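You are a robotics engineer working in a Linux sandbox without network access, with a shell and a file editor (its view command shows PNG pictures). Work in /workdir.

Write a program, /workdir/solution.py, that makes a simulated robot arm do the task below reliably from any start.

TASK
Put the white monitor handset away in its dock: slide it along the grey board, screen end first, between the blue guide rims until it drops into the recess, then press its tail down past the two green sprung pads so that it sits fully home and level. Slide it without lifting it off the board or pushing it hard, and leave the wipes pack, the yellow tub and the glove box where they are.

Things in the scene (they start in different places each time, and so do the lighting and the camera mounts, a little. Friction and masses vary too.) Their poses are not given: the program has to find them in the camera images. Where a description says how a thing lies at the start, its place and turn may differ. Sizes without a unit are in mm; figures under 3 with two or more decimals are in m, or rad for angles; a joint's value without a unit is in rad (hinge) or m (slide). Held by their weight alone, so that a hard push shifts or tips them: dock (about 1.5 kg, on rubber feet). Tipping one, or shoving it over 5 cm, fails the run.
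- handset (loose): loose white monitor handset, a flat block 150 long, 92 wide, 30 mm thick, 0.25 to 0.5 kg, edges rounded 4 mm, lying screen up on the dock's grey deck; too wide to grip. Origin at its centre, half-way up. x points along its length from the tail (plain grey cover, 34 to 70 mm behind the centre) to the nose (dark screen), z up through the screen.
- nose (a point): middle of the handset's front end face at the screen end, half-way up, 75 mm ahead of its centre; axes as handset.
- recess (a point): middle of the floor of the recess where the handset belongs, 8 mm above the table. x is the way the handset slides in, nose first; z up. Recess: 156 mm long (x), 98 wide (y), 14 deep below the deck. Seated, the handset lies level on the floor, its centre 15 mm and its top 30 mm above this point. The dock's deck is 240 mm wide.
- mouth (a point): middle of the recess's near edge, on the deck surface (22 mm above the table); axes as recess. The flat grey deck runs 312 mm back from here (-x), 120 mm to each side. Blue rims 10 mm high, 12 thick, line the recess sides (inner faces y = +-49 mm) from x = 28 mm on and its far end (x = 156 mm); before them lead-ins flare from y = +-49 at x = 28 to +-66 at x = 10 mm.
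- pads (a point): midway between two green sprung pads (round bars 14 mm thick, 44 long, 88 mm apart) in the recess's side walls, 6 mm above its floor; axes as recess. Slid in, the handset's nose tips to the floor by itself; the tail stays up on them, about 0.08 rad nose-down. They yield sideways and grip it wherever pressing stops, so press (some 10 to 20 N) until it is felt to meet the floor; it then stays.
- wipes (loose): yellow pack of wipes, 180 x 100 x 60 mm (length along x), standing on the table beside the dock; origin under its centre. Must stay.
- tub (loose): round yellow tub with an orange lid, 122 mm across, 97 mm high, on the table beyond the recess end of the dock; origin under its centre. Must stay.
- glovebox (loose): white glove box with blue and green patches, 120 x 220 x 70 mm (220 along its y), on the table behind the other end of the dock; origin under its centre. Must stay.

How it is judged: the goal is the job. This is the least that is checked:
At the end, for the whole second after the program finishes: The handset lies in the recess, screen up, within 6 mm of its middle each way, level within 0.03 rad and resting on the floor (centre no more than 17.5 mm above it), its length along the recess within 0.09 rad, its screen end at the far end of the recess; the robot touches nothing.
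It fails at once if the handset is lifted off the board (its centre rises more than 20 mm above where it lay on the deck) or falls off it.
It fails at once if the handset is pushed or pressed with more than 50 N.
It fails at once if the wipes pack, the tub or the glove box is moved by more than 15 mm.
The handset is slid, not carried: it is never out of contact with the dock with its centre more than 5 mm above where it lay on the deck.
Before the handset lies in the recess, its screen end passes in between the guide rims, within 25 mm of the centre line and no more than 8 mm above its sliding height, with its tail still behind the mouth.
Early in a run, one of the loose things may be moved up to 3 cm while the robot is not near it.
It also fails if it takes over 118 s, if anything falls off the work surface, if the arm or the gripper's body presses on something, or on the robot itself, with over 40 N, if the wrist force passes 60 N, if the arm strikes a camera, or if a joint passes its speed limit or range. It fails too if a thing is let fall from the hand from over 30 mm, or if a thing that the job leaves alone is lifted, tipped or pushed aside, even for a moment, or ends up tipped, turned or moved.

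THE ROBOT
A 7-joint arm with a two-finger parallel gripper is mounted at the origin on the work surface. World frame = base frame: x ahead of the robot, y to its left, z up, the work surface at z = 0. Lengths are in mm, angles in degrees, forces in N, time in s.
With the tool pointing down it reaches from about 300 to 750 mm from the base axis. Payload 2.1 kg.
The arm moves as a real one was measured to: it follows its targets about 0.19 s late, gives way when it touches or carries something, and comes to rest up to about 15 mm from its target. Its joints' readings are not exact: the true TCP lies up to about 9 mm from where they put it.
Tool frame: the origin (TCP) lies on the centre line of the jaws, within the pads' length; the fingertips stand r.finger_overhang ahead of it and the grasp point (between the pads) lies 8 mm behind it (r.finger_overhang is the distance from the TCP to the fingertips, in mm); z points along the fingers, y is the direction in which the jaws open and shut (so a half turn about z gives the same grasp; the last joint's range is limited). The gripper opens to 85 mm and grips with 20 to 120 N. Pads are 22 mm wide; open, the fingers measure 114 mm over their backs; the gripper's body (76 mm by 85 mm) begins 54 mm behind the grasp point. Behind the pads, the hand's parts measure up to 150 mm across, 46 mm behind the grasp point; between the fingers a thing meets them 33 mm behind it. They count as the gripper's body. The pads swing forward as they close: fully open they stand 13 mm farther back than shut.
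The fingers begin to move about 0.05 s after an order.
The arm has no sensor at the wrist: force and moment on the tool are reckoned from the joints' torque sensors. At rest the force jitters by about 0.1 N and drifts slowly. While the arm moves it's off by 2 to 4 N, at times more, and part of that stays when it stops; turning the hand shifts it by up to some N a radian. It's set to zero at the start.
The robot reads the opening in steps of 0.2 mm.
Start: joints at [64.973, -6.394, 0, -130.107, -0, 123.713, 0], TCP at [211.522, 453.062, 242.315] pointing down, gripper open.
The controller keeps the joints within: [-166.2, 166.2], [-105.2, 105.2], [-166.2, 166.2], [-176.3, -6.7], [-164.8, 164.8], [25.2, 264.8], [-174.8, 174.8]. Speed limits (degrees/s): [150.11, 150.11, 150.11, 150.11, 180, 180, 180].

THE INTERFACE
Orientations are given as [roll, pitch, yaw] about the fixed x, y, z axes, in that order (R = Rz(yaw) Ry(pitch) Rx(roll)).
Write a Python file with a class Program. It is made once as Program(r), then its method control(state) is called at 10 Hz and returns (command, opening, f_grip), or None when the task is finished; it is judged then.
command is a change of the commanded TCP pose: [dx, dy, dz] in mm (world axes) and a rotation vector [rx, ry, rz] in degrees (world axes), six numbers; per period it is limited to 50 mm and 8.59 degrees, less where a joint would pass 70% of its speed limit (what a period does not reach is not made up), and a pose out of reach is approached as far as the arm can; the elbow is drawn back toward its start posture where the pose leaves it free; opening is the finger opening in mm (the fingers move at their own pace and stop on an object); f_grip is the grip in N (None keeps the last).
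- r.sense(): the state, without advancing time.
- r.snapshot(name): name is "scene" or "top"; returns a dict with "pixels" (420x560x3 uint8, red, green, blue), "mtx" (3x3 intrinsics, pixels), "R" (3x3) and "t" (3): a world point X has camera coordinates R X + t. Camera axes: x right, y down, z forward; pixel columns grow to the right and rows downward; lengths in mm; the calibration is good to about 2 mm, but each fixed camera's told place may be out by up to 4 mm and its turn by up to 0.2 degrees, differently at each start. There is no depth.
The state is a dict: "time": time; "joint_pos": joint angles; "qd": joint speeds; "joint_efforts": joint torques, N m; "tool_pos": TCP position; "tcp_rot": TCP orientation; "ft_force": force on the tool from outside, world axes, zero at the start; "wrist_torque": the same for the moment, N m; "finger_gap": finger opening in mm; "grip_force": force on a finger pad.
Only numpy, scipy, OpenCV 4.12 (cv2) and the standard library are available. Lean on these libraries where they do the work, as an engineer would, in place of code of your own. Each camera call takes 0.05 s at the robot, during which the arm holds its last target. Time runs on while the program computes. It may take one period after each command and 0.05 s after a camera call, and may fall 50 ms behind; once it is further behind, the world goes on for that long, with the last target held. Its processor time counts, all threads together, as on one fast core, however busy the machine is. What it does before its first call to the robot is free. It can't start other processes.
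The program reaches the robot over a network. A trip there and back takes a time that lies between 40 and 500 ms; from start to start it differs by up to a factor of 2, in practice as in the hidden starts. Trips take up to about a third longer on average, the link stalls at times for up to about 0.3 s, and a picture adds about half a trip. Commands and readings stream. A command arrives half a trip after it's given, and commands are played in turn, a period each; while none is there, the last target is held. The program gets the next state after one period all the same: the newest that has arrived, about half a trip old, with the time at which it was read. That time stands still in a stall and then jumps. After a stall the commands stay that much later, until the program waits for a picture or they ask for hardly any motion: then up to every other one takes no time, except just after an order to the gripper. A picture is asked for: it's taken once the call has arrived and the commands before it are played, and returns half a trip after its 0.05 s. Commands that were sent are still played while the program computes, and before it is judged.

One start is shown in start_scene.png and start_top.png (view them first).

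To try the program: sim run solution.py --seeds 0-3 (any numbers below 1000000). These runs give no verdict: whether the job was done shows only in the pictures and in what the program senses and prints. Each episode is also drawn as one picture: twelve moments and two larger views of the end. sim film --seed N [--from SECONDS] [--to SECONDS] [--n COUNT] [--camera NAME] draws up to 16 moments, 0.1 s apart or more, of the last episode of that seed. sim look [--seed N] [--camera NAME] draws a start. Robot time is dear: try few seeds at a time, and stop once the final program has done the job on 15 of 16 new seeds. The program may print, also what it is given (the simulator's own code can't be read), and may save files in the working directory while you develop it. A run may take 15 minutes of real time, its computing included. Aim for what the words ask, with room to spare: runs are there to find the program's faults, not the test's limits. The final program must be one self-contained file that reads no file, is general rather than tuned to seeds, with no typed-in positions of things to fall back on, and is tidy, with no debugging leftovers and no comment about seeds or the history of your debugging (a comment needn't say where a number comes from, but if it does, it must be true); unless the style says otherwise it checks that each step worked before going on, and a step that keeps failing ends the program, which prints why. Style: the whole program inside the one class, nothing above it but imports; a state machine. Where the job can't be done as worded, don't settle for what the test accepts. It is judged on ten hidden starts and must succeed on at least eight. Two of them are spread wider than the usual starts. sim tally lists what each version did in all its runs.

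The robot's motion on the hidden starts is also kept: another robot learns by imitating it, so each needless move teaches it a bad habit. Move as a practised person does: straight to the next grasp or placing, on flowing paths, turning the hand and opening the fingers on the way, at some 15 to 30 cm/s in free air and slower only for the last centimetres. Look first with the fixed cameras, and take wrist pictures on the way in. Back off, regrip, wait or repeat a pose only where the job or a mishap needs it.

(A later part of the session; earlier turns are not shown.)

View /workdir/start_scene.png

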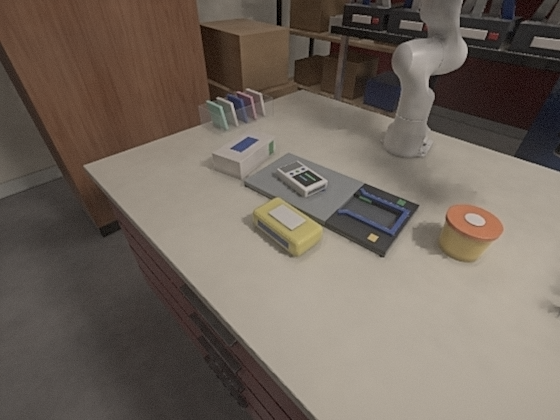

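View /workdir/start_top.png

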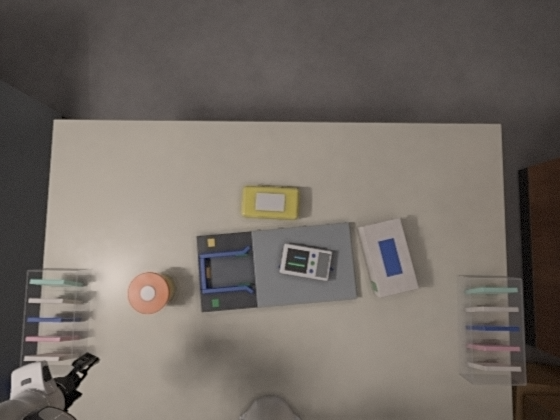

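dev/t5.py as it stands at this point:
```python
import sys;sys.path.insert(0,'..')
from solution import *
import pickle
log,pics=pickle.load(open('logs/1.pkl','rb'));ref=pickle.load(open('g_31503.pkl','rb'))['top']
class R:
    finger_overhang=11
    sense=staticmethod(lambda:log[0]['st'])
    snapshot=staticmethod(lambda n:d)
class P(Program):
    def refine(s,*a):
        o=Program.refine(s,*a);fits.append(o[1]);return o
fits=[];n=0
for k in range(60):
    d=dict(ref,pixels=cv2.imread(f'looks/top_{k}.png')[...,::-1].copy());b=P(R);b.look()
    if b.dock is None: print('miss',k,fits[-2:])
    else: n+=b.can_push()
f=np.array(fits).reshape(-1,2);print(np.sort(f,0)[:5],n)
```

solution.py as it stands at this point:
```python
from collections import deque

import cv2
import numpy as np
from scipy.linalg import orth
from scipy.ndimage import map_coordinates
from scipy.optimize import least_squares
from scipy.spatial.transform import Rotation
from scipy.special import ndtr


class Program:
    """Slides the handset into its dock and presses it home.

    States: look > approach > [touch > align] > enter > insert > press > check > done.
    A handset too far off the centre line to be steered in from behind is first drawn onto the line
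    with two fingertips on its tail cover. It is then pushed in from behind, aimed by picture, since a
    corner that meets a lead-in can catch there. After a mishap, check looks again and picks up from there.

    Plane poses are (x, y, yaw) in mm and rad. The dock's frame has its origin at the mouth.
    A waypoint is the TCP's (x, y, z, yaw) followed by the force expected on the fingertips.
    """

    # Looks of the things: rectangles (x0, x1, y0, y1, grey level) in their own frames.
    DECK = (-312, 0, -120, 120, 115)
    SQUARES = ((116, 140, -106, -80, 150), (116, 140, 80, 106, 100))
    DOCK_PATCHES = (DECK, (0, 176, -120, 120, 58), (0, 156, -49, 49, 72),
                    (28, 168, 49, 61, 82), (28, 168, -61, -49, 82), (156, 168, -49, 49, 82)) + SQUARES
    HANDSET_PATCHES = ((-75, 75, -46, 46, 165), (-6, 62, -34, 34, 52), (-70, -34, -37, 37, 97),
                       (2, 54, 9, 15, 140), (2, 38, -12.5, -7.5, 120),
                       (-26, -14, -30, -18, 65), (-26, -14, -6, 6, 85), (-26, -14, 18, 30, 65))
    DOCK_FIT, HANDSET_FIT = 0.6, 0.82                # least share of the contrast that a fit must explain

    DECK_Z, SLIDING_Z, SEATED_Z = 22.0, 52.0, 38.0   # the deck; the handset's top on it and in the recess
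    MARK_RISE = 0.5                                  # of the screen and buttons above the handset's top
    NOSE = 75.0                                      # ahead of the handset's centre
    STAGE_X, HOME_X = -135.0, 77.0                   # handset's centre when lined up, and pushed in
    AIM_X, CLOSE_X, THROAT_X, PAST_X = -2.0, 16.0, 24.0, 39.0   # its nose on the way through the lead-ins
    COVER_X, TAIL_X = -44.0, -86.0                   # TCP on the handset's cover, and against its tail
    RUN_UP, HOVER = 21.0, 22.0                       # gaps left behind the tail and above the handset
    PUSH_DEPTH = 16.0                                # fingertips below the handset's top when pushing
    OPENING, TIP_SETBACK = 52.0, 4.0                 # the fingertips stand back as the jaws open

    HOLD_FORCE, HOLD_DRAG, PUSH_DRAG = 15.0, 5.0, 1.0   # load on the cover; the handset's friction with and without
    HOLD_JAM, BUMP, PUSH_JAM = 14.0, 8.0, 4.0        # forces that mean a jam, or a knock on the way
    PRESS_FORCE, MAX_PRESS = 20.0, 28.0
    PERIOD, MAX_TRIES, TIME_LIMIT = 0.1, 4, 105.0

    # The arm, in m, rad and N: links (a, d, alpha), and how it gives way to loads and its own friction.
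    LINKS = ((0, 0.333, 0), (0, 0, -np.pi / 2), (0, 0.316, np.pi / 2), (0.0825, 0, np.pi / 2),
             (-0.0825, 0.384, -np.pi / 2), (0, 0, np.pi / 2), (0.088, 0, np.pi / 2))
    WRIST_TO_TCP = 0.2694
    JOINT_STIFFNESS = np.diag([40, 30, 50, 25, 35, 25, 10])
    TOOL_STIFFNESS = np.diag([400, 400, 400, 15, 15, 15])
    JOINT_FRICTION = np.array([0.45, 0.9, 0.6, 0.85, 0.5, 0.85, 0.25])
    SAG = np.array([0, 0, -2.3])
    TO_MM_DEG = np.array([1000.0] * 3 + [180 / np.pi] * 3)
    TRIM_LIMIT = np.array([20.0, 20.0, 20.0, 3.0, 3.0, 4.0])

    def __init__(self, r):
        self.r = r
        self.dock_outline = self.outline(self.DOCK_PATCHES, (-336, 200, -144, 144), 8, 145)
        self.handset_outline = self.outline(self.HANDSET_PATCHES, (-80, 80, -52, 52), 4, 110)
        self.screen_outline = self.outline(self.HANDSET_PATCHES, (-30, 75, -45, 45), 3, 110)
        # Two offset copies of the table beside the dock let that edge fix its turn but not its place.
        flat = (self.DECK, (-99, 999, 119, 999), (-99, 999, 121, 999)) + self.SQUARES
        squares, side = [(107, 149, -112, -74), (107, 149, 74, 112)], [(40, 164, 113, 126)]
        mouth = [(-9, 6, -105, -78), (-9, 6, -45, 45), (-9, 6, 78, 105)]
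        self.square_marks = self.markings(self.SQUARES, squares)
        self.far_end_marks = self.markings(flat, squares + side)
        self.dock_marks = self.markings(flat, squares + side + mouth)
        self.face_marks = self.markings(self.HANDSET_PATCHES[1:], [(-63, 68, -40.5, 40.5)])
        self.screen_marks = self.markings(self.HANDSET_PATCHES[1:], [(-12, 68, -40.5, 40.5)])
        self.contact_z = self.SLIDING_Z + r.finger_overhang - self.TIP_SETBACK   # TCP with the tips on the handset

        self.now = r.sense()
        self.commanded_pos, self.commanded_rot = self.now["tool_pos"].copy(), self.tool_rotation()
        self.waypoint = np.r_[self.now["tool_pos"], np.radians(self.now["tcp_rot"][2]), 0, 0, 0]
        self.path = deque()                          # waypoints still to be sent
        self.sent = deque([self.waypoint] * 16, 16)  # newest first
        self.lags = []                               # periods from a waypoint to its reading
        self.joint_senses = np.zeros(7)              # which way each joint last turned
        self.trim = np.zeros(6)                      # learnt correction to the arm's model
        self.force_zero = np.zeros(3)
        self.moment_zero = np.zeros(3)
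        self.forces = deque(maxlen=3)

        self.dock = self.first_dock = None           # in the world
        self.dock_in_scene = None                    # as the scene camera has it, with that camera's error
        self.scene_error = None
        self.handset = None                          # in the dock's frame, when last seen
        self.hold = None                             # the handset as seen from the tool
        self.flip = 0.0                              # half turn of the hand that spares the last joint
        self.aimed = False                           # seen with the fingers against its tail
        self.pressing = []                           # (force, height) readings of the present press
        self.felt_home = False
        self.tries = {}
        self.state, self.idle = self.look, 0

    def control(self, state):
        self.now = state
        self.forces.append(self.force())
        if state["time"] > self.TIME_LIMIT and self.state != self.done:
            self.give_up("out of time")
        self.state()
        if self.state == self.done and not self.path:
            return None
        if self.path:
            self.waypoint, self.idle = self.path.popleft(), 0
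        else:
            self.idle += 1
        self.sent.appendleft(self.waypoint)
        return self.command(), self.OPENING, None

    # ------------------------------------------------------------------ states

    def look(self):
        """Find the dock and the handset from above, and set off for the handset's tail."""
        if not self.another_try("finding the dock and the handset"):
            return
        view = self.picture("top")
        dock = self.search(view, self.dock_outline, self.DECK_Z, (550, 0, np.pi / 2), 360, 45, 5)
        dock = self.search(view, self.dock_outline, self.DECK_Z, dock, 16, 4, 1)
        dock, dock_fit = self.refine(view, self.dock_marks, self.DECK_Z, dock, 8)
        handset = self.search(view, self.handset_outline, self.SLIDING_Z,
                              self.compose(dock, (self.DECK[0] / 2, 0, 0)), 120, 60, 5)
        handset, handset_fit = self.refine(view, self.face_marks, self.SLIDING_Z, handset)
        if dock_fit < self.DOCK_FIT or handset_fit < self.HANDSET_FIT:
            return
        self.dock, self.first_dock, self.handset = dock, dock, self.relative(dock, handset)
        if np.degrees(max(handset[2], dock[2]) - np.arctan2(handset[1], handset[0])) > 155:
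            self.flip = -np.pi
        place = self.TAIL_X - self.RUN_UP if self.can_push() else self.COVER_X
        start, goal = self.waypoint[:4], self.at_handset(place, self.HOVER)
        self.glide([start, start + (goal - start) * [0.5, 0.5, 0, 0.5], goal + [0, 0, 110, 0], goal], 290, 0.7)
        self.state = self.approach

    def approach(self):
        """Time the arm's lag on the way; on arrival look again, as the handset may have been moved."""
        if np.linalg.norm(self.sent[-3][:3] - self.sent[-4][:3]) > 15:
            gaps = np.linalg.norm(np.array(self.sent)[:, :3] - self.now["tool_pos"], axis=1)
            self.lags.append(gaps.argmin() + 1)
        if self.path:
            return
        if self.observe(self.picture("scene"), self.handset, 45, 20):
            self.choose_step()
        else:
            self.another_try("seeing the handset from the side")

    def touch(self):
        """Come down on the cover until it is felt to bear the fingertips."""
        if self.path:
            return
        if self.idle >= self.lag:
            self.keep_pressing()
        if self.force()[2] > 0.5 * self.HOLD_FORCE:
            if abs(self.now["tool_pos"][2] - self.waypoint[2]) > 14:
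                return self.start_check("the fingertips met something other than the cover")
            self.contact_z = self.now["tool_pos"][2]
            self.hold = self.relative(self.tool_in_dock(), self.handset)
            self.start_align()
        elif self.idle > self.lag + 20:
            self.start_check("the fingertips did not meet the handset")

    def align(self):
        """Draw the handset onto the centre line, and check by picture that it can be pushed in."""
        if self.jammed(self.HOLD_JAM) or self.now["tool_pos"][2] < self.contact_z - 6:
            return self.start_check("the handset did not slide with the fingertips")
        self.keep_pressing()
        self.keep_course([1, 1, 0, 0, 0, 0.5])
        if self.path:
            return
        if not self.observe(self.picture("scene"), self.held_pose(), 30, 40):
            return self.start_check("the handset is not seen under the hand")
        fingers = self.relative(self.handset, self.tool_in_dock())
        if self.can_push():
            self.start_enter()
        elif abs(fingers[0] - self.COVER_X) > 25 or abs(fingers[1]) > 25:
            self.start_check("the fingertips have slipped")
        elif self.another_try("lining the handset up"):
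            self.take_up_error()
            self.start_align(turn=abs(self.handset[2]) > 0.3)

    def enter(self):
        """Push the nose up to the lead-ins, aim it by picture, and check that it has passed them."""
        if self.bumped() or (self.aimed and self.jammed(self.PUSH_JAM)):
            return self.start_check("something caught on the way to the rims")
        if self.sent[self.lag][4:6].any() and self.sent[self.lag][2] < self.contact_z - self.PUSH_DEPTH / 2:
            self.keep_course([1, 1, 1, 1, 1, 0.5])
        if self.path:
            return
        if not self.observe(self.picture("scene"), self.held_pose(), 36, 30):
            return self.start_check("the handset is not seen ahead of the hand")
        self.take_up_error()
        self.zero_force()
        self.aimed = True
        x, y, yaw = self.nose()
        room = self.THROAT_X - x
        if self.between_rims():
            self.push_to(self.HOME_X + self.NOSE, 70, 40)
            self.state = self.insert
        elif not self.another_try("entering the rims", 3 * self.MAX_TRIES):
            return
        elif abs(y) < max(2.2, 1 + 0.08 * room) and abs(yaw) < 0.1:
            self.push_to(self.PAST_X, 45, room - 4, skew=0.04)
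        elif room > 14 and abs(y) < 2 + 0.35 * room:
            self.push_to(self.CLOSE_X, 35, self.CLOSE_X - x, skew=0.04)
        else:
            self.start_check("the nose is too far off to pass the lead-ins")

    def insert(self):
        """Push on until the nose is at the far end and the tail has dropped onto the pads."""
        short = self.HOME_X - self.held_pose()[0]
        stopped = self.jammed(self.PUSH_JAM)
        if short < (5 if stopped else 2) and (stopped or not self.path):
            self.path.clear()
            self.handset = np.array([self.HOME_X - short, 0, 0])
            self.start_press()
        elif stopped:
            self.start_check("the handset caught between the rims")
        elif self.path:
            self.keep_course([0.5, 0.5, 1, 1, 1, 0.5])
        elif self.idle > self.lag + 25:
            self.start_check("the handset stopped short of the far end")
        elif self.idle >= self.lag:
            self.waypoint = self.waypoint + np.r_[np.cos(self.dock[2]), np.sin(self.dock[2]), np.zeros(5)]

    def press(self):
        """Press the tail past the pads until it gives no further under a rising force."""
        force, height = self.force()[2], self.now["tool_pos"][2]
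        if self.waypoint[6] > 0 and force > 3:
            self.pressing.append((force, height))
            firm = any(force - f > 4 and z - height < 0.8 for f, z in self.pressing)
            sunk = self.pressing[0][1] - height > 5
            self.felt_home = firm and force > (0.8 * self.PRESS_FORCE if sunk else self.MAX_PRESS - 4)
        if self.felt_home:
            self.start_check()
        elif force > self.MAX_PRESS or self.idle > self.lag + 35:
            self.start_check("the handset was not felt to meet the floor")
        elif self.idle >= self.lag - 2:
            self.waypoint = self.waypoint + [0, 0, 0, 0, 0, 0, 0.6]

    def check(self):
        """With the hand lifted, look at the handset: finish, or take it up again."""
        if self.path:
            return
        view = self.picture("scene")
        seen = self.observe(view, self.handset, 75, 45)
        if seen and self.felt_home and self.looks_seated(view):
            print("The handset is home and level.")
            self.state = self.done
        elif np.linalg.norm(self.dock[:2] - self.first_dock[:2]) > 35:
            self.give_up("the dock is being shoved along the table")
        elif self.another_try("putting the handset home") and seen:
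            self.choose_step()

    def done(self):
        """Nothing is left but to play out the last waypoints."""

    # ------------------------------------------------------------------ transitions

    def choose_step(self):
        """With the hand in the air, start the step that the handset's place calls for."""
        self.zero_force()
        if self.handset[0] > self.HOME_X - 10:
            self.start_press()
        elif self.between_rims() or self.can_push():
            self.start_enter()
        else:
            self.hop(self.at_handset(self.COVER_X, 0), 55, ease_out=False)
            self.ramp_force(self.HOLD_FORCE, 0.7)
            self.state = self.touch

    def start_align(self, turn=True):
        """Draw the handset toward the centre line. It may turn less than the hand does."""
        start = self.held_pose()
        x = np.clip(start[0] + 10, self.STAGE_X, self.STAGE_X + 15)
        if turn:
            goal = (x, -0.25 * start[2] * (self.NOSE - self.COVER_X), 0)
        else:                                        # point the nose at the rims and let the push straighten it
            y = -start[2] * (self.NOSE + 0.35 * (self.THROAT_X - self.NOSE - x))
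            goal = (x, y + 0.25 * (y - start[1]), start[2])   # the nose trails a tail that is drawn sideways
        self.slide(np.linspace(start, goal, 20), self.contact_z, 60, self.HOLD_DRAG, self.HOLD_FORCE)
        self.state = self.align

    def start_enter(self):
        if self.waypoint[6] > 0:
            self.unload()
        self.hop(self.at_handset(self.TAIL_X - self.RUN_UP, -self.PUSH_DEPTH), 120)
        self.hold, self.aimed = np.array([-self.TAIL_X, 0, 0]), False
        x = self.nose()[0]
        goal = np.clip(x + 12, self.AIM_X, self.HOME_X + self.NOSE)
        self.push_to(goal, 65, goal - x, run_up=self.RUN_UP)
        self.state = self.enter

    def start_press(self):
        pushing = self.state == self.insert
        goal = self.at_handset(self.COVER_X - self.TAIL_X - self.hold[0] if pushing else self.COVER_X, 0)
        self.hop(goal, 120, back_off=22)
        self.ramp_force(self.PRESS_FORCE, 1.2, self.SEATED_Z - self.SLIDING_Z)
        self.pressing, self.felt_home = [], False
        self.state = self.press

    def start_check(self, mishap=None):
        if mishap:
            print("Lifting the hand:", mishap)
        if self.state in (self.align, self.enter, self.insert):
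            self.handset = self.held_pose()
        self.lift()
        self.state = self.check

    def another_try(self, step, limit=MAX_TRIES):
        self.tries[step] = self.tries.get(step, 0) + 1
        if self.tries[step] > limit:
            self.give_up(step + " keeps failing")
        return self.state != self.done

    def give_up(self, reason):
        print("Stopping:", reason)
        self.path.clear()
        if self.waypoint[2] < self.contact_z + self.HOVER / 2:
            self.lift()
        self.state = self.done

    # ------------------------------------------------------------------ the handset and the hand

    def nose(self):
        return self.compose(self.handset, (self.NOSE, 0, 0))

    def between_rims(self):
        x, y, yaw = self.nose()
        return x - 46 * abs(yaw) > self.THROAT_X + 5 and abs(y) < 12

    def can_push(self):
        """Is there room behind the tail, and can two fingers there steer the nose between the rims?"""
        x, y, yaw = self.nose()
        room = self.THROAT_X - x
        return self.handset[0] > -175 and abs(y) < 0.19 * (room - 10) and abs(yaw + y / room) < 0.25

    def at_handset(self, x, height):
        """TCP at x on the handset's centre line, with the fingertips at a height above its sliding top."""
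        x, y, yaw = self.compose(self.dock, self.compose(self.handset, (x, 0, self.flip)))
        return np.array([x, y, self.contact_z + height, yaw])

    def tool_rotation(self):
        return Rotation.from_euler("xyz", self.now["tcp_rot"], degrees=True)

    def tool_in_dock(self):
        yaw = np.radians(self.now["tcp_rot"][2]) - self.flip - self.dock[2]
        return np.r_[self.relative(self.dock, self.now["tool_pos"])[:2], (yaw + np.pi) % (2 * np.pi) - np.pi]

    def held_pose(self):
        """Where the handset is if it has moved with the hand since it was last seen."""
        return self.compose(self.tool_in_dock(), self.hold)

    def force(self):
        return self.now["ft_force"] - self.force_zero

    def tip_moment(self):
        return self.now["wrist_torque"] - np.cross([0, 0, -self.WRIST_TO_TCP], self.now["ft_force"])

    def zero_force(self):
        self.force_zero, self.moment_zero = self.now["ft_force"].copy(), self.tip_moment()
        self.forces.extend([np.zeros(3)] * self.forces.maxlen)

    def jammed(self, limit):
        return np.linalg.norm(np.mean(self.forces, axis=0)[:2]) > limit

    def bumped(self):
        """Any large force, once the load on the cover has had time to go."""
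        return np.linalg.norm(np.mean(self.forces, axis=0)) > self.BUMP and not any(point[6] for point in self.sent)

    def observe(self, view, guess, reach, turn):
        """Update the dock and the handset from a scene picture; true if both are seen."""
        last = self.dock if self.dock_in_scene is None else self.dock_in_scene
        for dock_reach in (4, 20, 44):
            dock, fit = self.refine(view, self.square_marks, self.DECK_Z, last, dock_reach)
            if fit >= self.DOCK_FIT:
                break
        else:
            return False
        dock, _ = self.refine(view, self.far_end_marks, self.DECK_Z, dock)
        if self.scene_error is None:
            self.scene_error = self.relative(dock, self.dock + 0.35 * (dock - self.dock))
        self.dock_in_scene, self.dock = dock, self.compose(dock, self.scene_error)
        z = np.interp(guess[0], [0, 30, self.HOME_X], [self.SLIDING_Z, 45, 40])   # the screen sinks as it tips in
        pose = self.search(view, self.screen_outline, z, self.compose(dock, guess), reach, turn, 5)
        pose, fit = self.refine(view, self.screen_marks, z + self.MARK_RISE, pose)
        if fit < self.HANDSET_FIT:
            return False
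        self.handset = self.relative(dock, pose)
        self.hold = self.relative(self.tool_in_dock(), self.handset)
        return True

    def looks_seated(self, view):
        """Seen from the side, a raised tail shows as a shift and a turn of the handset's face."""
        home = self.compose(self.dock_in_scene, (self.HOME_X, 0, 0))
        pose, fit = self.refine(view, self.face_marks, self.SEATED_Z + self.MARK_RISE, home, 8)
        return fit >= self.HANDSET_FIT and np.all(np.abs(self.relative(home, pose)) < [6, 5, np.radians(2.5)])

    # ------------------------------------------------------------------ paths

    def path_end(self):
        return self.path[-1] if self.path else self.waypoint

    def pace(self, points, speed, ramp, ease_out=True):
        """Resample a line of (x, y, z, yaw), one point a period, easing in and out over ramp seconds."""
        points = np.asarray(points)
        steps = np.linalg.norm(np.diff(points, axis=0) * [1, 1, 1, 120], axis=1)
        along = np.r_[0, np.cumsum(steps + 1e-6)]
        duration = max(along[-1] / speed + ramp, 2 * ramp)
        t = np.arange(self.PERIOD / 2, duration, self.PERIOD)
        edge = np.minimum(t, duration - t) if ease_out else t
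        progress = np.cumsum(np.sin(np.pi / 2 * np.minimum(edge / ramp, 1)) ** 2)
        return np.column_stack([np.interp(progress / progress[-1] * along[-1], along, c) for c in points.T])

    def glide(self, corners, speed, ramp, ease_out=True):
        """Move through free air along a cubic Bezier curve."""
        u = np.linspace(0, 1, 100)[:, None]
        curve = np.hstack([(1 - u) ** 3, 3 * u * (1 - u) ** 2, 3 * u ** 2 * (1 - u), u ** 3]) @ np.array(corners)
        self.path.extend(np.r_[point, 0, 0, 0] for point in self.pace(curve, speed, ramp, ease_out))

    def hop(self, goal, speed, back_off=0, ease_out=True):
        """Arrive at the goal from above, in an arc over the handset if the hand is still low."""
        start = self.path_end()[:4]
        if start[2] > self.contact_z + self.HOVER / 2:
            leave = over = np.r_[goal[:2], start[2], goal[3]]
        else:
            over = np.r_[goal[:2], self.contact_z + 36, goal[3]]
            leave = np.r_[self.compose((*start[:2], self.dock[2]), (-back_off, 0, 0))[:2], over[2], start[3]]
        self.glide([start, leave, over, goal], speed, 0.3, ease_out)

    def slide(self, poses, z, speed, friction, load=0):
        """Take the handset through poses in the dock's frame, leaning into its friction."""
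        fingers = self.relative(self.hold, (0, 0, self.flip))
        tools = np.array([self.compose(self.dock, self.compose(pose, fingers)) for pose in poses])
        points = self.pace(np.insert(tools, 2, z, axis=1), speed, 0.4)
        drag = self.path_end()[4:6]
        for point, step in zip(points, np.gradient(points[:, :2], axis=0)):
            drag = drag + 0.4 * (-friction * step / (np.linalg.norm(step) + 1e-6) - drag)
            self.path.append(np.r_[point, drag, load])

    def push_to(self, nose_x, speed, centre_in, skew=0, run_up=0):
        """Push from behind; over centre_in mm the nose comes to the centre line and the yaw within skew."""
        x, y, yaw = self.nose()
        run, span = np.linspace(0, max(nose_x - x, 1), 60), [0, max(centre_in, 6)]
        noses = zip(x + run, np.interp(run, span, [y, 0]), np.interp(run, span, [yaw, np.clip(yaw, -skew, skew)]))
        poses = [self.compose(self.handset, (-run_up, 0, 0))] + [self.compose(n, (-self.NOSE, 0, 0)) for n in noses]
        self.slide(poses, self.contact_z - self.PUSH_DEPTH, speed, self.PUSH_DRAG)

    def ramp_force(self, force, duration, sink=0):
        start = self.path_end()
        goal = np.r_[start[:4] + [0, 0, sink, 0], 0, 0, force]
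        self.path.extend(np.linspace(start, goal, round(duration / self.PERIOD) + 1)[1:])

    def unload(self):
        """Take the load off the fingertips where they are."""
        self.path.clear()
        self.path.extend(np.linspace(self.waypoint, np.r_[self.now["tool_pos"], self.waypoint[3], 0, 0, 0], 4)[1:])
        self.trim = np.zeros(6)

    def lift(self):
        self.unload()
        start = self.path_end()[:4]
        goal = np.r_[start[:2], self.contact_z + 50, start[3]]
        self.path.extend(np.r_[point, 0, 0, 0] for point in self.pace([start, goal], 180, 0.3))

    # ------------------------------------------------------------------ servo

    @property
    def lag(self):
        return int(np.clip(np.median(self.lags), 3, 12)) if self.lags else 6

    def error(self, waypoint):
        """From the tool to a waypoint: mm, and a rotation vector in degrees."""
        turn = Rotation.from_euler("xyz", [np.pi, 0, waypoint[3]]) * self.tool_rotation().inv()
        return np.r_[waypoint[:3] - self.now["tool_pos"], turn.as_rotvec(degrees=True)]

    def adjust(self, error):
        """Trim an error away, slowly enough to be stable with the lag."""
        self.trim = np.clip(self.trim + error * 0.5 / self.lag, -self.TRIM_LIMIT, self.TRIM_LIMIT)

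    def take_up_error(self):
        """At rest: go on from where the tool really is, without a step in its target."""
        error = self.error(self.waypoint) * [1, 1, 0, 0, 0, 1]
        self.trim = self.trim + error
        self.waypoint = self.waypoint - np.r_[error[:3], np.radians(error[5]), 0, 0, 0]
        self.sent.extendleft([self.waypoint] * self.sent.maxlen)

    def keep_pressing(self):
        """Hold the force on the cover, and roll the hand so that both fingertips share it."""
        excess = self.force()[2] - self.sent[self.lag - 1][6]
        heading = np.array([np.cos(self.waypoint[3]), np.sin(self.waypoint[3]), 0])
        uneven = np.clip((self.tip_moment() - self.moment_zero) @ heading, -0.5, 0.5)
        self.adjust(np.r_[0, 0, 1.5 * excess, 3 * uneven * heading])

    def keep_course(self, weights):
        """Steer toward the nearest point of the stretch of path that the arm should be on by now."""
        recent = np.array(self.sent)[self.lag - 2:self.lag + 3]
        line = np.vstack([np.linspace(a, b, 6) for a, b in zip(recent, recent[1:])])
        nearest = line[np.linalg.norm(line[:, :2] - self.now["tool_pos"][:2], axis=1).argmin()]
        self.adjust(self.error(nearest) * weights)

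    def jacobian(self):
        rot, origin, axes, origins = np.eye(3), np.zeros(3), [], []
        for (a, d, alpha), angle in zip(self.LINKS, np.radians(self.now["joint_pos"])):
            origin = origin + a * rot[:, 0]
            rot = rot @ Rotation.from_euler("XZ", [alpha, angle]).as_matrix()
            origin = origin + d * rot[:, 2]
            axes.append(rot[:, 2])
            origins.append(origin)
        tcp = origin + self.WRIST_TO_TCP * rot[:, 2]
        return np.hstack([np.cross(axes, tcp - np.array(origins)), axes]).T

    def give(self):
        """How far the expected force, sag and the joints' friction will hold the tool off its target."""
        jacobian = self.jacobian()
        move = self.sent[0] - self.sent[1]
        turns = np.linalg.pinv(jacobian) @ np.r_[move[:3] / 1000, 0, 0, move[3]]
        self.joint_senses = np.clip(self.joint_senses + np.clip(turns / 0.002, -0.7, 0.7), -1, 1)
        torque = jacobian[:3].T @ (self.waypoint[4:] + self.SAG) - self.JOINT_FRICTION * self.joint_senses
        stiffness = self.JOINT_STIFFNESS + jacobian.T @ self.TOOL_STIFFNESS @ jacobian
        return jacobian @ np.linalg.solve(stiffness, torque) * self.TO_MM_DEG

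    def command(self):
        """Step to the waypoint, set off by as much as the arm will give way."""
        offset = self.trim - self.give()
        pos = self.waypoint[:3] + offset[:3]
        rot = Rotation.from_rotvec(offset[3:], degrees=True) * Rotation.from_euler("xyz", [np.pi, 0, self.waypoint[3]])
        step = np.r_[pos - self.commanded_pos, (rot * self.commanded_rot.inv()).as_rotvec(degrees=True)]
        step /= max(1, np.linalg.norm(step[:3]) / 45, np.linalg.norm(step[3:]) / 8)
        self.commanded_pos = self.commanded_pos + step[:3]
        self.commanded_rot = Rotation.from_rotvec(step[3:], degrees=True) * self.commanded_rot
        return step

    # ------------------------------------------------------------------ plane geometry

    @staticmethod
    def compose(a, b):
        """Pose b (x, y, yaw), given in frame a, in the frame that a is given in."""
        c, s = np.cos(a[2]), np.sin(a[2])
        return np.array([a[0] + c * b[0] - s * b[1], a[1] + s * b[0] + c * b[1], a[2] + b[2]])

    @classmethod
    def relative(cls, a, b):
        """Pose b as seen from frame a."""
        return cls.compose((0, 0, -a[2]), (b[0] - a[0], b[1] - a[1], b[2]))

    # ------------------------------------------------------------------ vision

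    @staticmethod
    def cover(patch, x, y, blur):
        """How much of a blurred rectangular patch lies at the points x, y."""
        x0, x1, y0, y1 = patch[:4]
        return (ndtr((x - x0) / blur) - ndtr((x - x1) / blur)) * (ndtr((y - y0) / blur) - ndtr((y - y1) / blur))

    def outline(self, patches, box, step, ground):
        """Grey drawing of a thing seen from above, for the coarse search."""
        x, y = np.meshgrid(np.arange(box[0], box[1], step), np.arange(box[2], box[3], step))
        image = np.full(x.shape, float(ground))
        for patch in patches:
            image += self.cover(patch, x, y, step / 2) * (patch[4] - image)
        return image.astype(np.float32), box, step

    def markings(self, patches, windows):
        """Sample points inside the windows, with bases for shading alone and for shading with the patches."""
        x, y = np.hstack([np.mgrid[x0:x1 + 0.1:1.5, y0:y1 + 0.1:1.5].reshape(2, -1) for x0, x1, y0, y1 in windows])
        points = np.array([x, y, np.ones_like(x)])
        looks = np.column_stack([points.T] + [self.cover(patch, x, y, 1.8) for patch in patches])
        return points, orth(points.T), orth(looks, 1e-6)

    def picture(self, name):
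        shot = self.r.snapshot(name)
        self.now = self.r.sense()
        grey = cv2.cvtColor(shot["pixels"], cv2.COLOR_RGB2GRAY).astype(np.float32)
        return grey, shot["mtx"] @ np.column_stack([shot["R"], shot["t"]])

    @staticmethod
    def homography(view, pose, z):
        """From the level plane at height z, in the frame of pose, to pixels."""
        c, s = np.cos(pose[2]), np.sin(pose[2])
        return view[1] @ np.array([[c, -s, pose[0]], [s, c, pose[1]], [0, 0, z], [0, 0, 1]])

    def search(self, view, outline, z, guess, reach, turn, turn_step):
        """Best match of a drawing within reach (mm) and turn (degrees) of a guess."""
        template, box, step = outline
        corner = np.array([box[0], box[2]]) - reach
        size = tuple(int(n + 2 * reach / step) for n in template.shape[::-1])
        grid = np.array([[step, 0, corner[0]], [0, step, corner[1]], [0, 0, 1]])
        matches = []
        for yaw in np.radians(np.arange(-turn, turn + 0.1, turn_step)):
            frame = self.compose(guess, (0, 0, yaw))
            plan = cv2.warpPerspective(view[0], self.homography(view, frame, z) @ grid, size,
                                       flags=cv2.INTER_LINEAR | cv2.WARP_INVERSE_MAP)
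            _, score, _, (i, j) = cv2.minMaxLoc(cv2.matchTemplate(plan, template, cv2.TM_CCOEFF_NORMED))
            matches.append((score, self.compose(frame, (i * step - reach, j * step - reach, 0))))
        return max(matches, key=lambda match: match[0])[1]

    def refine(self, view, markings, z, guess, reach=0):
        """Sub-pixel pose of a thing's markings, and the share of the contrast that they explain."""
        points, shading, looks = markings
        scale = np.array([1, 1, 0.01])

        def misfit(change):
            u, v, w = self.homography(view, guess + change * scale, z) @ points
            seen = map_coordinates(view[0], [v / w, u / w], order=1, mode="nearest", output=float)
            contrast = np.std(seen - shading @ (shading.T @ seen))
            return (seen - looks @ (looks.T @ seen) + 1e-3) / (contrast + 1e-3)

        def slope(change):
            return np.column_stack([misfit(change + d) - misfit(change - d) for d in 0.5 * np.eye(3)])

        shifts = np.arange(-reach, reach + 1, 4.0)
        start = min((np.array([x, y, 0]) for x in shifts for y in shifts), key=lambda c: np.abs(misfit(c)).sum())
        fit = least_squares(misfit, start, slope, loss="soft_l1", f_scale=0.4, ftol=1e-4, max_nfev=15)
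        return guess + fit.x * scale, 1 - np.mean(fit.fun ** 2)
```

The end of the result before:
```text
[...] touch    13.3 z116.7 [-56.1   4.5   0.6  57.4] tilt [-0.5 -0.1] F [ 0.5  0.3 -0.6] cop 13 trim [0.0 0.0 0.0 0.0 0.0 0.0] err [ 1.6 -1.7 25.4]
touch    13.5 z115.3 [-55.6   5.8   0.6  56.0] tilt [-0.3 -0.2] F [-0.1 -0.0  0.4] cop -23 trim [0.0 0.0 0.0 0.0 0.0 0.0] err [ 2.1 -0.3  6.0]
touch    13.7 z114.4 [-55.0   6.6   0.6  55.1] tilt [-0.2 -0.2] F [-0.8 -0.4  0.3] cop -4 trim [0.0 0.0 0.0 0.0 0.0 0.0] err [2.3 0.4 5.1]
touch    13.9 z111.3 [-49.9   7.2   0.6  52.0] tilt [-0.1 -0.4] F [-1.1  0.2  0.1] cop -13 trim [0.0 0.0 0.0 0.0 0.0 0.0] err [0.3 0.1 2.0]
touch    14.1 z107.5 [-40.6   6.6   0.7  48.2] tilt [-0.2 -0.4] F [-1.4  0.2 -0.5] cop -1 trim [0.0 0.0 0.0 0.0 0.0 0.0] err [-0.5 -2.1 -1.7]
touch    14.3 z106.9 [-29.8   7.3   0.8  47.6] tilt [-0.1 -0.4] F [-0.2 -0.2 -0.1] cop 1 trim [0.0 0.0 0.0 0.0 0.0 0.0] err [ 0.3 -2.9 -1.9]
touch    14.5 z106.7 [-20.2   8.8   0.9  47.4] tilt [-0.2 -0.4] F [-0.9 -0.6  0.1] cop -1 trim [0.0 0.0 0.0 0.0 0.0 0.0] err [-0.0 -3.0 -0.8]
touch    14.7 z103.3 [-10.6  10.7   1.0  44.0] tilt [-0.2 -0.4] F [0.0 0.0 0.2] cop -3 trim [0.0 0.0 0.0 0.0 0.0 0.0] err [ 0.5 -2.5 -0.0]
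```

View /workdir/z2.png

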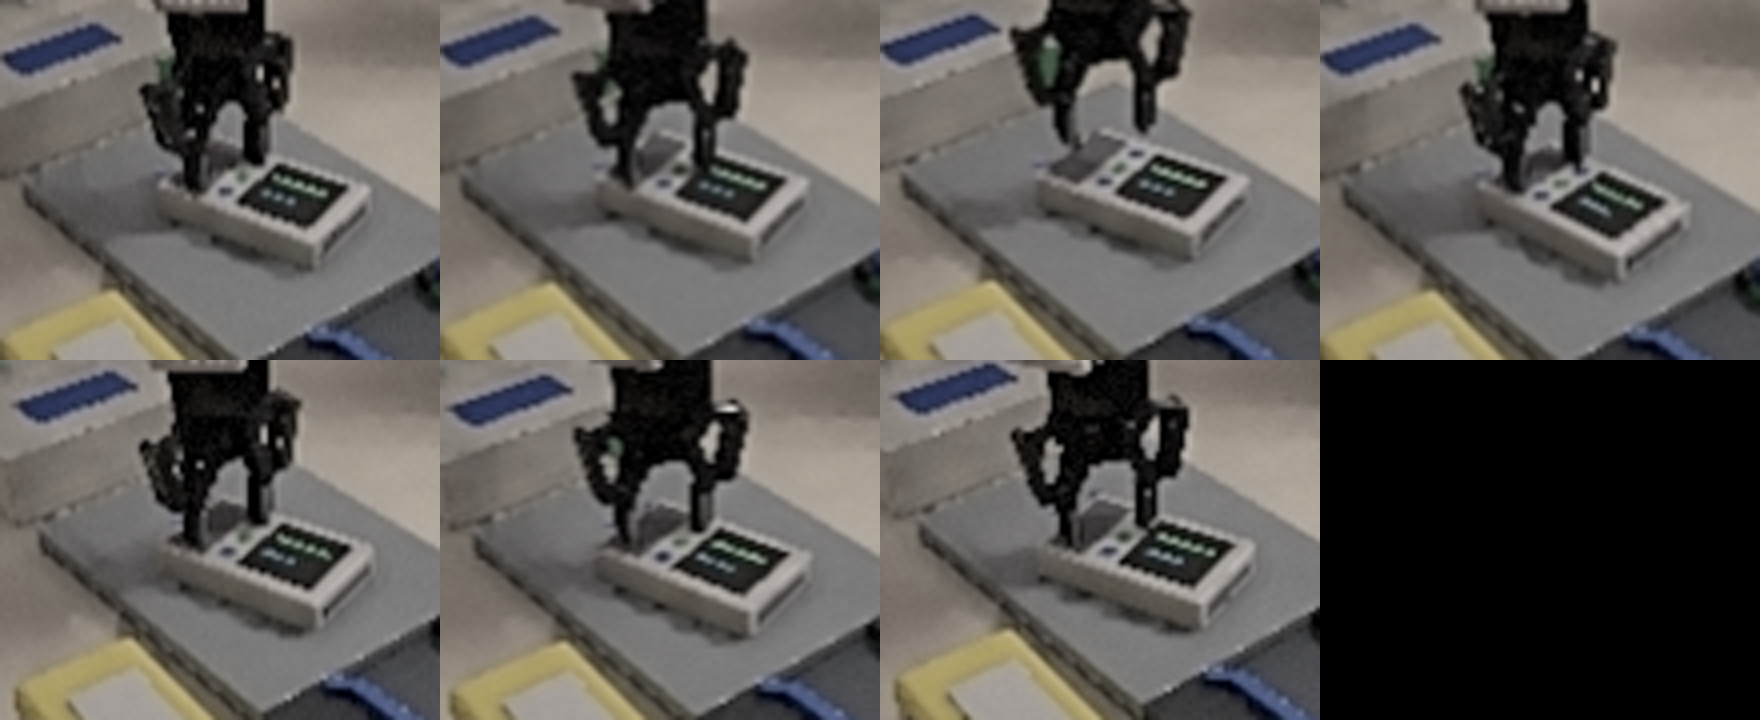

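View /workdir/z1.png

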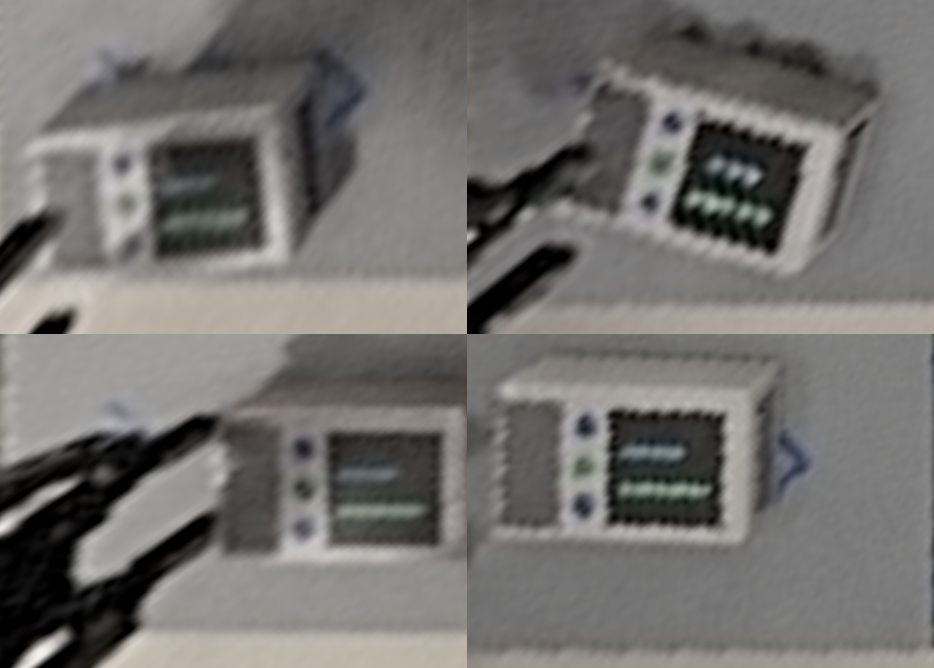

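```bash
cd /workdir/dev; python3 - <<'E'
import pickle,numpy as np,sys
sys.path.insert(0,'..')
from solution import Program as P
np.set_printoptions(precision=2,suppress=True,floatmode='fixed')
for f,a,b in((16,7.2,9.3),(10,10.6,13.8),(16,18.2,20.3)):
    log,pics=pickle.load(open(f'logs/{f}.pkl','rb'));print(f,[round(p[1]['time'],2) for p in pics])
    d=log[-1]['dock']
    S=sorted([(l['st']['time'],l['st'],P.relative(d,l['w'][[0,1,3]])[:2],P.relative(d,l['cmd'][0])[:2]) for l in log]+[(p[1]['time'],p[1],'PIC','') for p in pics],key=lambda x:x[0])
    for t,st,w,c in S:
        if a<t<b: print(round(t,2),P.relative(d,st['tool_pos'])[:2],round(st['tcp_rot'][2],2),w,c)
E
cat >> t5.py <<'E'
for k in np.argsort(f[:,0])[:2]:
    d=dict(ref,pixels=cv2.imread(f'looks/top_{k}.png')[...,::-1].copy());b=P(R);b.look();v=b.picture('top')
    g=b.search(v,b.dock_outline,22,(550,0,np.pi/2),360,45,5);g2=b.search(v,b.dock_outline,22,g,16,4,1)
    s=b.refine(v,b.square_marks,22,g2,20);print(k,g,g2,b.dock,s,b.refine(v,b.dock_marks,22,s[0]))
E
OMP_NUM_THREADS=1 python3 t5.py
```

```text
16 [0.29, 4.39, 7.79, 9.03, 10.43, 15.28, 18.5, 20.2, 26.76]
7.26 [-187.22   -6.73] 90.78 [-163.04   -0.09] [-159.48    4.22]
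7.36 [-180.87   -4.92] 90.67 [-161.55    1.02] [-159.37    4.01]
7.79 [-161.68    1.05] 90.4 PIC 
7.89 [-161.58    1.41] 90.37 [-160.53    0.76] [-158.42    3.08]
7.98 [-161.57    1.53] 90.37 [-158.24    0.19] [-156.30    1.30]
8.09 [-161.57    1.54] 90.37 [-155.06   -0.61] [-153.36   -1.07]
8.19 [-161.59    1.54] 90.37 [-151.88   -1.41] [-150.41   -3.42]
8.29 [-161.54    1.53] 90.38 [-149.59   -1.99] [-148.30   -5.11]
8.38 [-161.41    1.52] 90.37 [-148.57   -2.25] [-147.30   -5.47]
8.49 [-160.43    1.38] 90.4 [-148.44   -2.28] [-147.17   -5.56]
8.59 [-158.29    0.94] 90.43 [-148.33   -1.81] [-145.46   -4.75]
9.03 [-148.33   -1.81] 90.53 PIC 
9.13 [-148.34   -1.82] 90.52 [-148.33   -1.81] [-145.93   -3.07]
9.23 [-148.33   -1.83] 90.52 [-148.33   -1.81] [-146.62   -2.65]
10 [0.32, 4.08, 7.32, 11.04, 12.34, 13.65, 19.8]
11.04 [-162.03    1.03] -86.82 PIC 
11.2 [-161.98    1.35] -86.84 [-160.84    0.80] [-157.92    1.91]
11.28 [-161.97    1.37] -86.84 [-158.47    0.33] [-155.67   -0.06]
11.39 [-161.98    1.36] -86.84 [-155.17   -0.32] [-152.53   -2.69]
11.49 [-161.98    1.35] -86.84 [-151.73   -0.99] [-149.27   -5.39]
11.59 [-161.97    1.35] -86.84 [-148.84   -1.56] [-146.40   -6.24]
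11.69 [-161.89    1.35] -86.85 [-147.17   -1.89] [-144.74   -6.71]
11.78 [-161.22    1.29] -86.85 [-146.69   -1.99] [-144.27   -6.87]
11.9 [-158.75    0.94] -86.85 [-146.94   -2.86] [-144.03   -7.02]
12.34 [-147.11   -2.81] -86.75 PIC 
12.43 [-147.09   -2.81] -86.75 [-145.62   -3.27] [-142.73   -7.59]
12.54 [-147.09   -2.82] -86.75 [-142.65   -4.18] [-139.70   -7.92]
12.62 [-147.09   -2.81] -86.75 [-138.39   -4.66] [-135.42   -8.28]
12.73 [-147.09   -2.82] -86.75 [-133.89   -4.66] [-130.81   -6.50]
12.84 [-147.07   -2.80] -86.76 [-129.48   -4.66] [-126.29   -4.80]
12.94 [-146.67   -2.83] -86.77 [-126.16   -4.66] [-122.88   -3.54]
13.03 [-145.14   -3.18] -86.8 [-124.54   -4.66] [-121.23   -2.96]
13.12 [-142.48   -3.81] -86.81 [-124.27   -4.66] [-120.97   -2.88]
13.22 [-137.83   -4.14] -86.82 [-124.30   -4.64] [-120.71   -2.77]
13.65 [-124.56   -4.64] -86.8 PIC 
13.76 [-124.56   -4.63] -86.81 [-122.14   -4.62] [-118.54   -2.35]
16 [0.29, 4.39, 7.79, 9.03, 10.43, 15.28, 18.5, 20.2, 26.76]
18.5 [-161.53   -1.02] 90.24 PIC 
18.6 [-161.26   -0.69] 90.14 [-159.98   -1.20] [-158.65    1.76]
18.71 [-161.23   -0.57] 90.12 [-156.88   -1.56] [-155.34    1.25]
18.81 [-161.23   -0.53] 90.12 [-152.58   -2.05] [-150.74    0.62]
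18.91 [-161.23   -0.54] 90.12 [-148.11   -2.56] [-145.96   -0.01]
19.01 [-161.20   -0.52] 90.11 [-143.63   -2.92] [-141.17   -0.44]
19.11 [-160.75   -0.47] 90.08 [-139.13   -2.91] [-136.72   -0.43]
19.21 [-158.90   -0.61] 90.06 [-134.63   -2.90] [-132.21   -0.45]
19.31 [-155.16   -1.08] 90.11 [-130.35   -2.90] [-127.94   -0.47]
19.41 [-149.99   -1.77] 90.22 [-127.36   -2.89] [-124.96   -0.48]
19.5 [-144.80   -2.37] 90.34 [-126.09   -2.89] [-123.67   -0.49]
19.59 [-139.80   -2.74] 90.42 [-125.97   -2.89] [-123.58   -0.47]
19.71 [-134.12   -2.90] 90.47 [-124.33   -2.66] [-123.38   -0.44]
20.2 [-124.60   -2.65] 90.46 PIC 
[[0.60344715 0.96175078]
 [0.60350401 0.96239837]
 [0.87062813 0.96296272]
 [0.88369168 0.96440978]
 [0.88474781 0.96544613]] 17
59 [632.9329426  147.84494253   1.3962634 ] [632.9329426  147.84494253   1.43116999] [649.13993026 153.17796359   1.47011144] (array([652.36163444, 149.23364756,   1.49871425]), np.float64(0.8337306094926692)) (array([653.68845015, 145.89282092,   1.50766126]), np.float64(0.7888438019785471))
42 [494.          48.           1.57079633] [494.          48.           1.57079633] [497.38734098  48.46451937   1.57367541] (array([503.60759295,  42.59970892,   1.62235079]), np.float64(0.9046783443562642)) (array([504.48295102,  40.63970443,   1.62777112]), np.float64(0.8969403308147323))
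```

```bash
cd /workdir/dev; cat > t6.py <<'E'
import pickle,cv2,numpy as np
from scipy.ndimage import map_coordinates,gaussian_filter
def edge(g,a,b,w=14):
    a,b=np.array(a,float),np.array(b,float);d=(b-a)/np.linalg.norm(b-a);n=np.array([-d[1],d[0]]);T=np.linspace(0,np.linalg.norm(b-a),150);S=np.arange(-w,w,.1)
    P=a+T[:,None,None]*d+S[None,:,None]*n;v=map_coordinates(gaussian_filter(g,.8),[P[...,1],P[...,0]],order=3,mode='nearest');gr=np.abs(np.gradient(v,axis=1));s=S[gr.argmax(1)]
    ok=np.ones(len(T),bool)
    for i in range(6):
        c=np.polyfit(T[ok],s[ok],2);r=s-np.polyval(c,T);ok=np.abs(r)<max(.3,2*np.median(np.abs(r)))
    return round(c[0]*(T[-1]/2)**2,2),round(r[ok].std(),2)
for f in (1,3,4,5,11,12,13,14,15,16):
    log,pics=pickle.load(open(f'logs/{f}.pkl','rb'));o=[]
    for k,ends in((0,((960,-600,0),(960,600,0))),(1,((960,-450,0),(960,350,0)))):
        d=pics[k][2];g=cv2.cvtColor(d['pixels'],cv2.COLOR_RGB2GRAY).astype(float)
        uv=[(lambda u:u[:2]/u[2])(d['mtx']@(d['R']@e+d['t'])) for e in ends];o.append((np.round(uv).tolist(),edge(g,*uv,18)))
    print(f,o)
E
python3 t6.py
```

```text
1 [([[441.0, 119.0], [91.0, 128.0]], (np.float64(-0.12), np.float64(0.08))), ([[108.0, 207.0], [310.0, 427.0]], (np.float64(-0.05), np.float64(0.2)))]
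3 [([[445.0, 119.0], [87.0, 121.0]], (np.float64(-0.2), np.float64(0.07))), ([[105.0, 205.0], [306.0, 422.0]], (np.float64(0.05), np.float64(0.1)))]
4 [([[441.0, 126.0], [91.0, 118.0]], (np.float64(0.01), np.float64(0.09))), ([[115.0, 209.0], [321.0, 417.0]], (np.float64(0.03), np.float64(0.12)))]
5 [([[454.0, 118.0], [102.0, 111.0]], (np.float64(-0.01), np.float64(0.1))), ([[110.0, 208.0], [322.0, 420.0]], (np.float64(0.08), np.float64(0.1)))]
11 [([[457.0, 112.0], [97.0, 110.0]], (np.float64(-0.06), np.float64(0.07))), ([[109.0, 212.0], [307.0, 424.0]], (np.float64(0.07), np.float64(0.13)))]
12 [([[438.0, 115.0], [84.0, 123.0]], (np.float64(-0.09), np.float64(0.08))), ([[96.0, 223.0], [319.0, 425.0]], (np.float64(0.01), np.float64(0.1)))]
13 [([[438.0, 119.0], [91.0, 127.0]], (np.float64(0.03), np.float64(0.08))), ([[103.0, 214.0], [323.0, 421.0]], (np.float64(-11.13), np.float64(4.63)))]
14 [([[446.0, 116.0], [87.0, 113.0]], (np.float64(-0.14), np.float64(0.08))), ([[113.0, 204.0], [317.0, 410.0]], (np.float64(0.33), np.float64(0.12)))]
15 [([[446.0, 108.0], [89.0, 114.0]], (np.float64(-0.05), np.float64(0.09))), ([[100.0, 210.0], [305.0, 429.0]], (np.float64(0.12), np.float64(0.12)))]
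16 [([[455.0, 120.0], [98.0, 117.0]], (np.float64(0.08), np.float64(0.1))), ([[114.0, 215.0], [313.0, 439.0]], (np.float64(4.73), np.float64(0.55)))]
```

```bash
cd /workdir/dev; cat > t7.py <<'E'
import sys;sys.path.insert(0,'..')
from solution import *
import pickle
np.set_printoptions(precision=2,suppress=True,floatmode='fixed',linewidth=200)
class R:
    finger_overhang=11
    sense=staticmethod(lambda:log[0]['st'])
    snapshot=staticmethod(lambda n:d)
O=[]
for f in (1,2,6,7,8,10,11,12,13,14,15,16):
    log,pics=pickle.load(open(f'logs/{f}.pkl','rb'));b=Program(R);d=pics[0][2];b.look();vt=b.picture('top');t=b.dock.copy();ht=b.handset.copy()
    flat=(b.DECK,(-99,999,119,999),(-99,999,121,999))+b.SQUARES
    long=b.markings(flat+((-999,0,119,999),(-999,0,121,999),(0,999,-999,120)),[(107,149,-112,-74),(107,149,74,112),(10,164,110,130)])
    d=pics[1][2];v=b.picture('scene');s=b.refine(v,b.square_marks,22,t,20)[0];h=b.refine(v,b.screen_marks,52.5,b.compose(s,ht),12)[0]
    o=[]
    for m in b.square_marks,b.far_end_marks,b.dock_marks,long:
        p=b.refine(v,m,22,s)[0];o+=[np.degrees(p[2]-t[2]),np.degrees(b.refine(vt,m,22,t)[0][2]-t[2]),b.relative(p,h)[1]-ht[1]]
    O.append(o);print(f,np.array(o))
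print(np.mean(O,0),'\n',np.std(O,0))
E
OMP_NUM_THREADS=1 python3 t7.py
```

```text
1 [-0.28 -0.48 -3.29 -0.14 -0.38 -2.45 -0.12  0.00 -2.40 -0.05 -0.33 -2.27]
2 [-0.66 -0.55 -5.94 -0.22 -0.86 -2.76 -0.21 -0.00 -2.70 -0.14 -0.88 -2.55]
6 [-0.45 -0.66 -1.25 -0.45 -0.72 -1.82 -0.42 -0.00 -1.74 -0.45 -0.70 -2.14]
7 [-0.47 -0.56 -4.40 -0.31 -0.51 -3.59 -0.50  0.00 -4.57 -0.34 -0.47 -3.89]
8 [-0.42 -0.45 -3.48 -0.38 -0.64 -2.98 -0.46  0.00 -3.47 -0.32 -0.73 -2.81]
10 [-0.25 -0.40 -3.68 -0.06 -0.39 -3.32  0.08  0.00 -2.67 -0.02 -0.34 -3.13]
11 [-0.10 -0.18 -2.56 -0.06 -0.24 -1.50  0.02  0.00 -1.28 -0.00 -0.32 -1.46]
12 [-1.10 -0.76 -4.01 -1.06 -0.59 -4.36 -0.98  0.00 -4.06 -1.07 -0.64 -4.59]
13 [-0.45 -0.44 -3.71 -0.41 -0.57 -3.56 -0.28  0.00 -2.99 -0.40 -0.65 -3.68]
14 [-0.40 -0.34 -1.17 -0.41 -0.36 -1.43 -0.16 -0.00 -0.52 -0.46 -0.40 -1.87]
15 [-0.33 -0.28 -1.93 -0.18 -0.37 -0.69 -0.03  0.00  0.01 -0.07 -0.32 -0.33]
16 [-0.30 -0.44 -2.71 -0.28 -0.48 -4.24 -0.11  0.00 -3.66 -0.19 -0.47 -3.64]
[-0.43 -0.46 -3.18 -0.33 -0.51 -2.72 -0.26  0.00 -2.50 -0.29 -0.52 -2.70] 
 [0.24 0.15 1.30 0.26 0.17 1.12 0.28 0.00 1.34 0.28 0.18 1.13]
```

```bash
cd /workdir/dev; cat > t8.py <<'E'
exec(open('t7.py').read().split('O=[]')[0])
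O=[]
def edge(b,v,p,z,line,axis,ts):
    # sub-pixel edge position across axis, per sample along the edge
    S=np.arange(-9,9.01,.25);out=[]
    for t in ts:
        acc=0
        for dt in np.arange(-6,6.1,1.5):
            P=np.array([line+S,np.full_like(S,t+dt),np.ones_like(S)]);P=P if axis==0 else P[[1,0,2]]
            u,w,k=b.homography(v,p,z)@P;acc=acc+map_coordinates(v[0],[w/k,u/k],order=3)
        g=np.abs(np.gradient(acc));g=np.maximum(g-.4*g.max(),0);out.append(line+(g*S).sum()/g.sum())
    return np.array(out)
for f in (1,2,6,7,8,10,11,12,13,14,15,16):
    log,pics=pickle.load(open(f'logs/{f}.pkl','rb'));b=Program(R);d=pics[0][2];b.look();v=b.picture('top');t=b.dock
    ys=np.array([-108,-96,-86,-30,-15,0,15,30,86,96,108]);c=np.polyfit(ys,edge(b,v,t,22,0,0,ys),1)
    xs=np.arange(40,165,12);e1=np.polyfit(xs-100,edge(b,v,t,22,120,1,xs),1);e2=np.polyfit(xs-100,edge(b,v,t,22,-120,1,xs),1)
    xs=np.arange(70,140,10);r=[edge(b,v,t,32,y,1,xs).mean() for y in(-61,61)]
    sq=[[edge(b,v,t,22,x,0,[y])[0] for x in(116,140)]+[edge(b,v,t,22,y+k,1,[128])[0] for k in(-13,13)] for y in(-93,93)]
    O.append(np.r_[-np.degrees(c[0]),c[1],np.degrees(e1[0]),e1[1],np.degrees(e2[0]),e2[1],r,np.ravel(sq)])
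print(np.median(O,0),'\n',np.std(O,0))
E
OMP_NUM_THREADS=1 python3 t8.py
```

```text
[  -0.51   -1.08   -0.47  121.84   -0.50 -118.24  -58.72   61.52  118.04  139.94 -106.09  -80.77  120.36  140.80   84.51  108.56] 
 [0.16 0.25 0.35 1.04 0.57 1.93 0.46 0.86 0.41 0.27 0.31 0.34 0.70 0.46 0.45 0.44]
```

```bash
cd /workdir/dev; python3 - <<'E'
s=open('../solution.py').read()
def rep(a,b):
    global s
    assert s.count(a)==1,(s.count(a),a)
    s=s.replace(a,b)
rep("((116, 140, -106, -80, 150), (116, 140, 80, 106, 100))","((118, 142, -107, -83, 150), (118, 142, 83, 107, 100))")
rep("[(107, 149, -112, -74), (107, 149, 74, 112)], [(40, 164, 113, 126)]","[(109, 151, -113.5, -76), (109, 151, 76, 113.5)], [(40, 164, 114, 126)]")
rep("""        dock, dock_fit = self.refine(view, self.dock_marks, self.DECK_Z, dock, 8)
""","""        dock, dock_fit = self.refine(view, self.square_marks, self.DECK_Z, dock, 24)
        dock, _ = self.refine(view, self.dock_marks, self.DECK_Z, dock)
""")
rep("        dock = self.search(view, self.dock_outline, self.DECK_Z, dock, 16, 4, 1)\n","")
rep("DOCK_FIT, HANDSET_FIT = 0.6, 0.82 ","DOCK_FIT, HANDSET_FIT = 0.6, 0.68 ")
open('../solution.py','w').write(s)
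E
OMP_NUM_THREADS=1 python3 t7.py | tail -2;OMP_NUM_THREADS=1 python3 t8.py; sed -i '/^for k in np.argsort/,$d' t5.py; OMP_NUM_THREADS=1 python3 t5.py
cat > t9.py <<'E'
exec(open('t7.py').read().split('O=[]')[0])
def look(f,k,g,z,m):
    global log,d
    log,pics=pickle.load(open(f'logs/{f}.pkl','rb'));b=Program(R);d=pics[k][2];v=b.picture('scene')
    p,c=b.refine(v,b.square_marks,22,log[-1]['dock'],32);p=b.refine(v,b.far_end_marks,22,p)[0]
    h,c2=b.refine(v,getattr(b,m),z,b.compose(p,g),8);q=b.relative(p,h)
    # best wrong fit: same search well away from the handset
    w=max(b.refine(v,b.screen_marks,52,b.search(v,b.screen_outline,52,b.compose(p,o),30,40,5))[1] for o in((-230,0,0),(-160,90,0),(-120,-110,0)))
    return np.r_[q[:2],np.degrees(q[2]),b.compose(q,(75,0,0))[:2],c,c2,w]
for m in 'face_marks','screen_marks':
    a=np.array([look(f,-1,(79,0,0),38.5,m) for f in(1,2,6,7,8,9,10,13,14,15,16)]);print('seated',m,a.mean(0),a.std(0),a[:,-1].max())
for f,k in((3,3),(3,5),(4,4),(5,5),(5,7),(9,6)): print('snag',look(f,k,(-48,0,0),52.5,'screen_marks'))
for f,k in((1,3),(2,2)): print('inside',look(f,k,(-18,3,0),52.5,'screen_marks'))
E
OMP_NUM_THREADS=1 python3 t9.py
```

```text
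[-0.09 -0.13 -1.46  0.09 -0.11  0.01 -0.03  0.00 -0.63  0.11 -0.14 -0.13] 
 [0.21 0.12 0.96 0.26 0.11 0.94 0.25 0.00 1.08 0.28 0.14 1.06]
[  -0.14   -0.28   -0.12  120.30   -0.09 -119.74  -60.46   61.10  119.36  141.23 -107.48  -82.24  120.38  140.87   83.33  107.26] 
 [0.15 0.24 0.32 1.05 0.28 1.45 0.47 0.47 0.42 0.19 0.22 0.28 0.66 0.36 0.38 0.28]
[[0.57013184 0.60886664]
 [0.63230134 0.81359503]
 [0.82140431 0.82056018]
 [0.83123265 0.82374423]
 [0.84297996 0.84831509]] 16
seated face_marks [ 79.23  -0.21   0.20 154.23   0.05   0.90   0.95   0.19] [0.79 0.24 0.20 0.79 0.18 0.03 0.01 0.05] 0.2974417713245574
seated screen_marks [ 79.22   0.03  -0.13 154.22  -0.14   0.90   0.96   0.19] [0.74 0.23 0.22 0.74 0.20 0.03 0.01 0.05] 0.2974417713245574
snag [-48.01  -3.65  -0.65  26.98  -4.50   0.92   0.97   0.33]
snag [-47.14  -2.52  -1.42  27.84  -4.38   0.91   0.97   0.30]
snag [-45.96  -3.34  -0.95  29.03  -4.58   0.90   0.96   0.27]
snag [-45.88  -0.77  -2.49  29.05  -4.03   0.92   0.93   0.20]
snag [-44.81  -0.26  -2.75  30.10  -3.86   0.92   0.95   0.21]
snag [-46.93  -3.05  -0.70  28.06  -3.96   0.92   0.95   0.24]
inside [-20.25   2.47  -0.84  54.74   1.37   0.90   0.95   0.24]
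inside [-15.45   3.92  -0.82  59.54   2.85   0.87   0.95   0.29]
```

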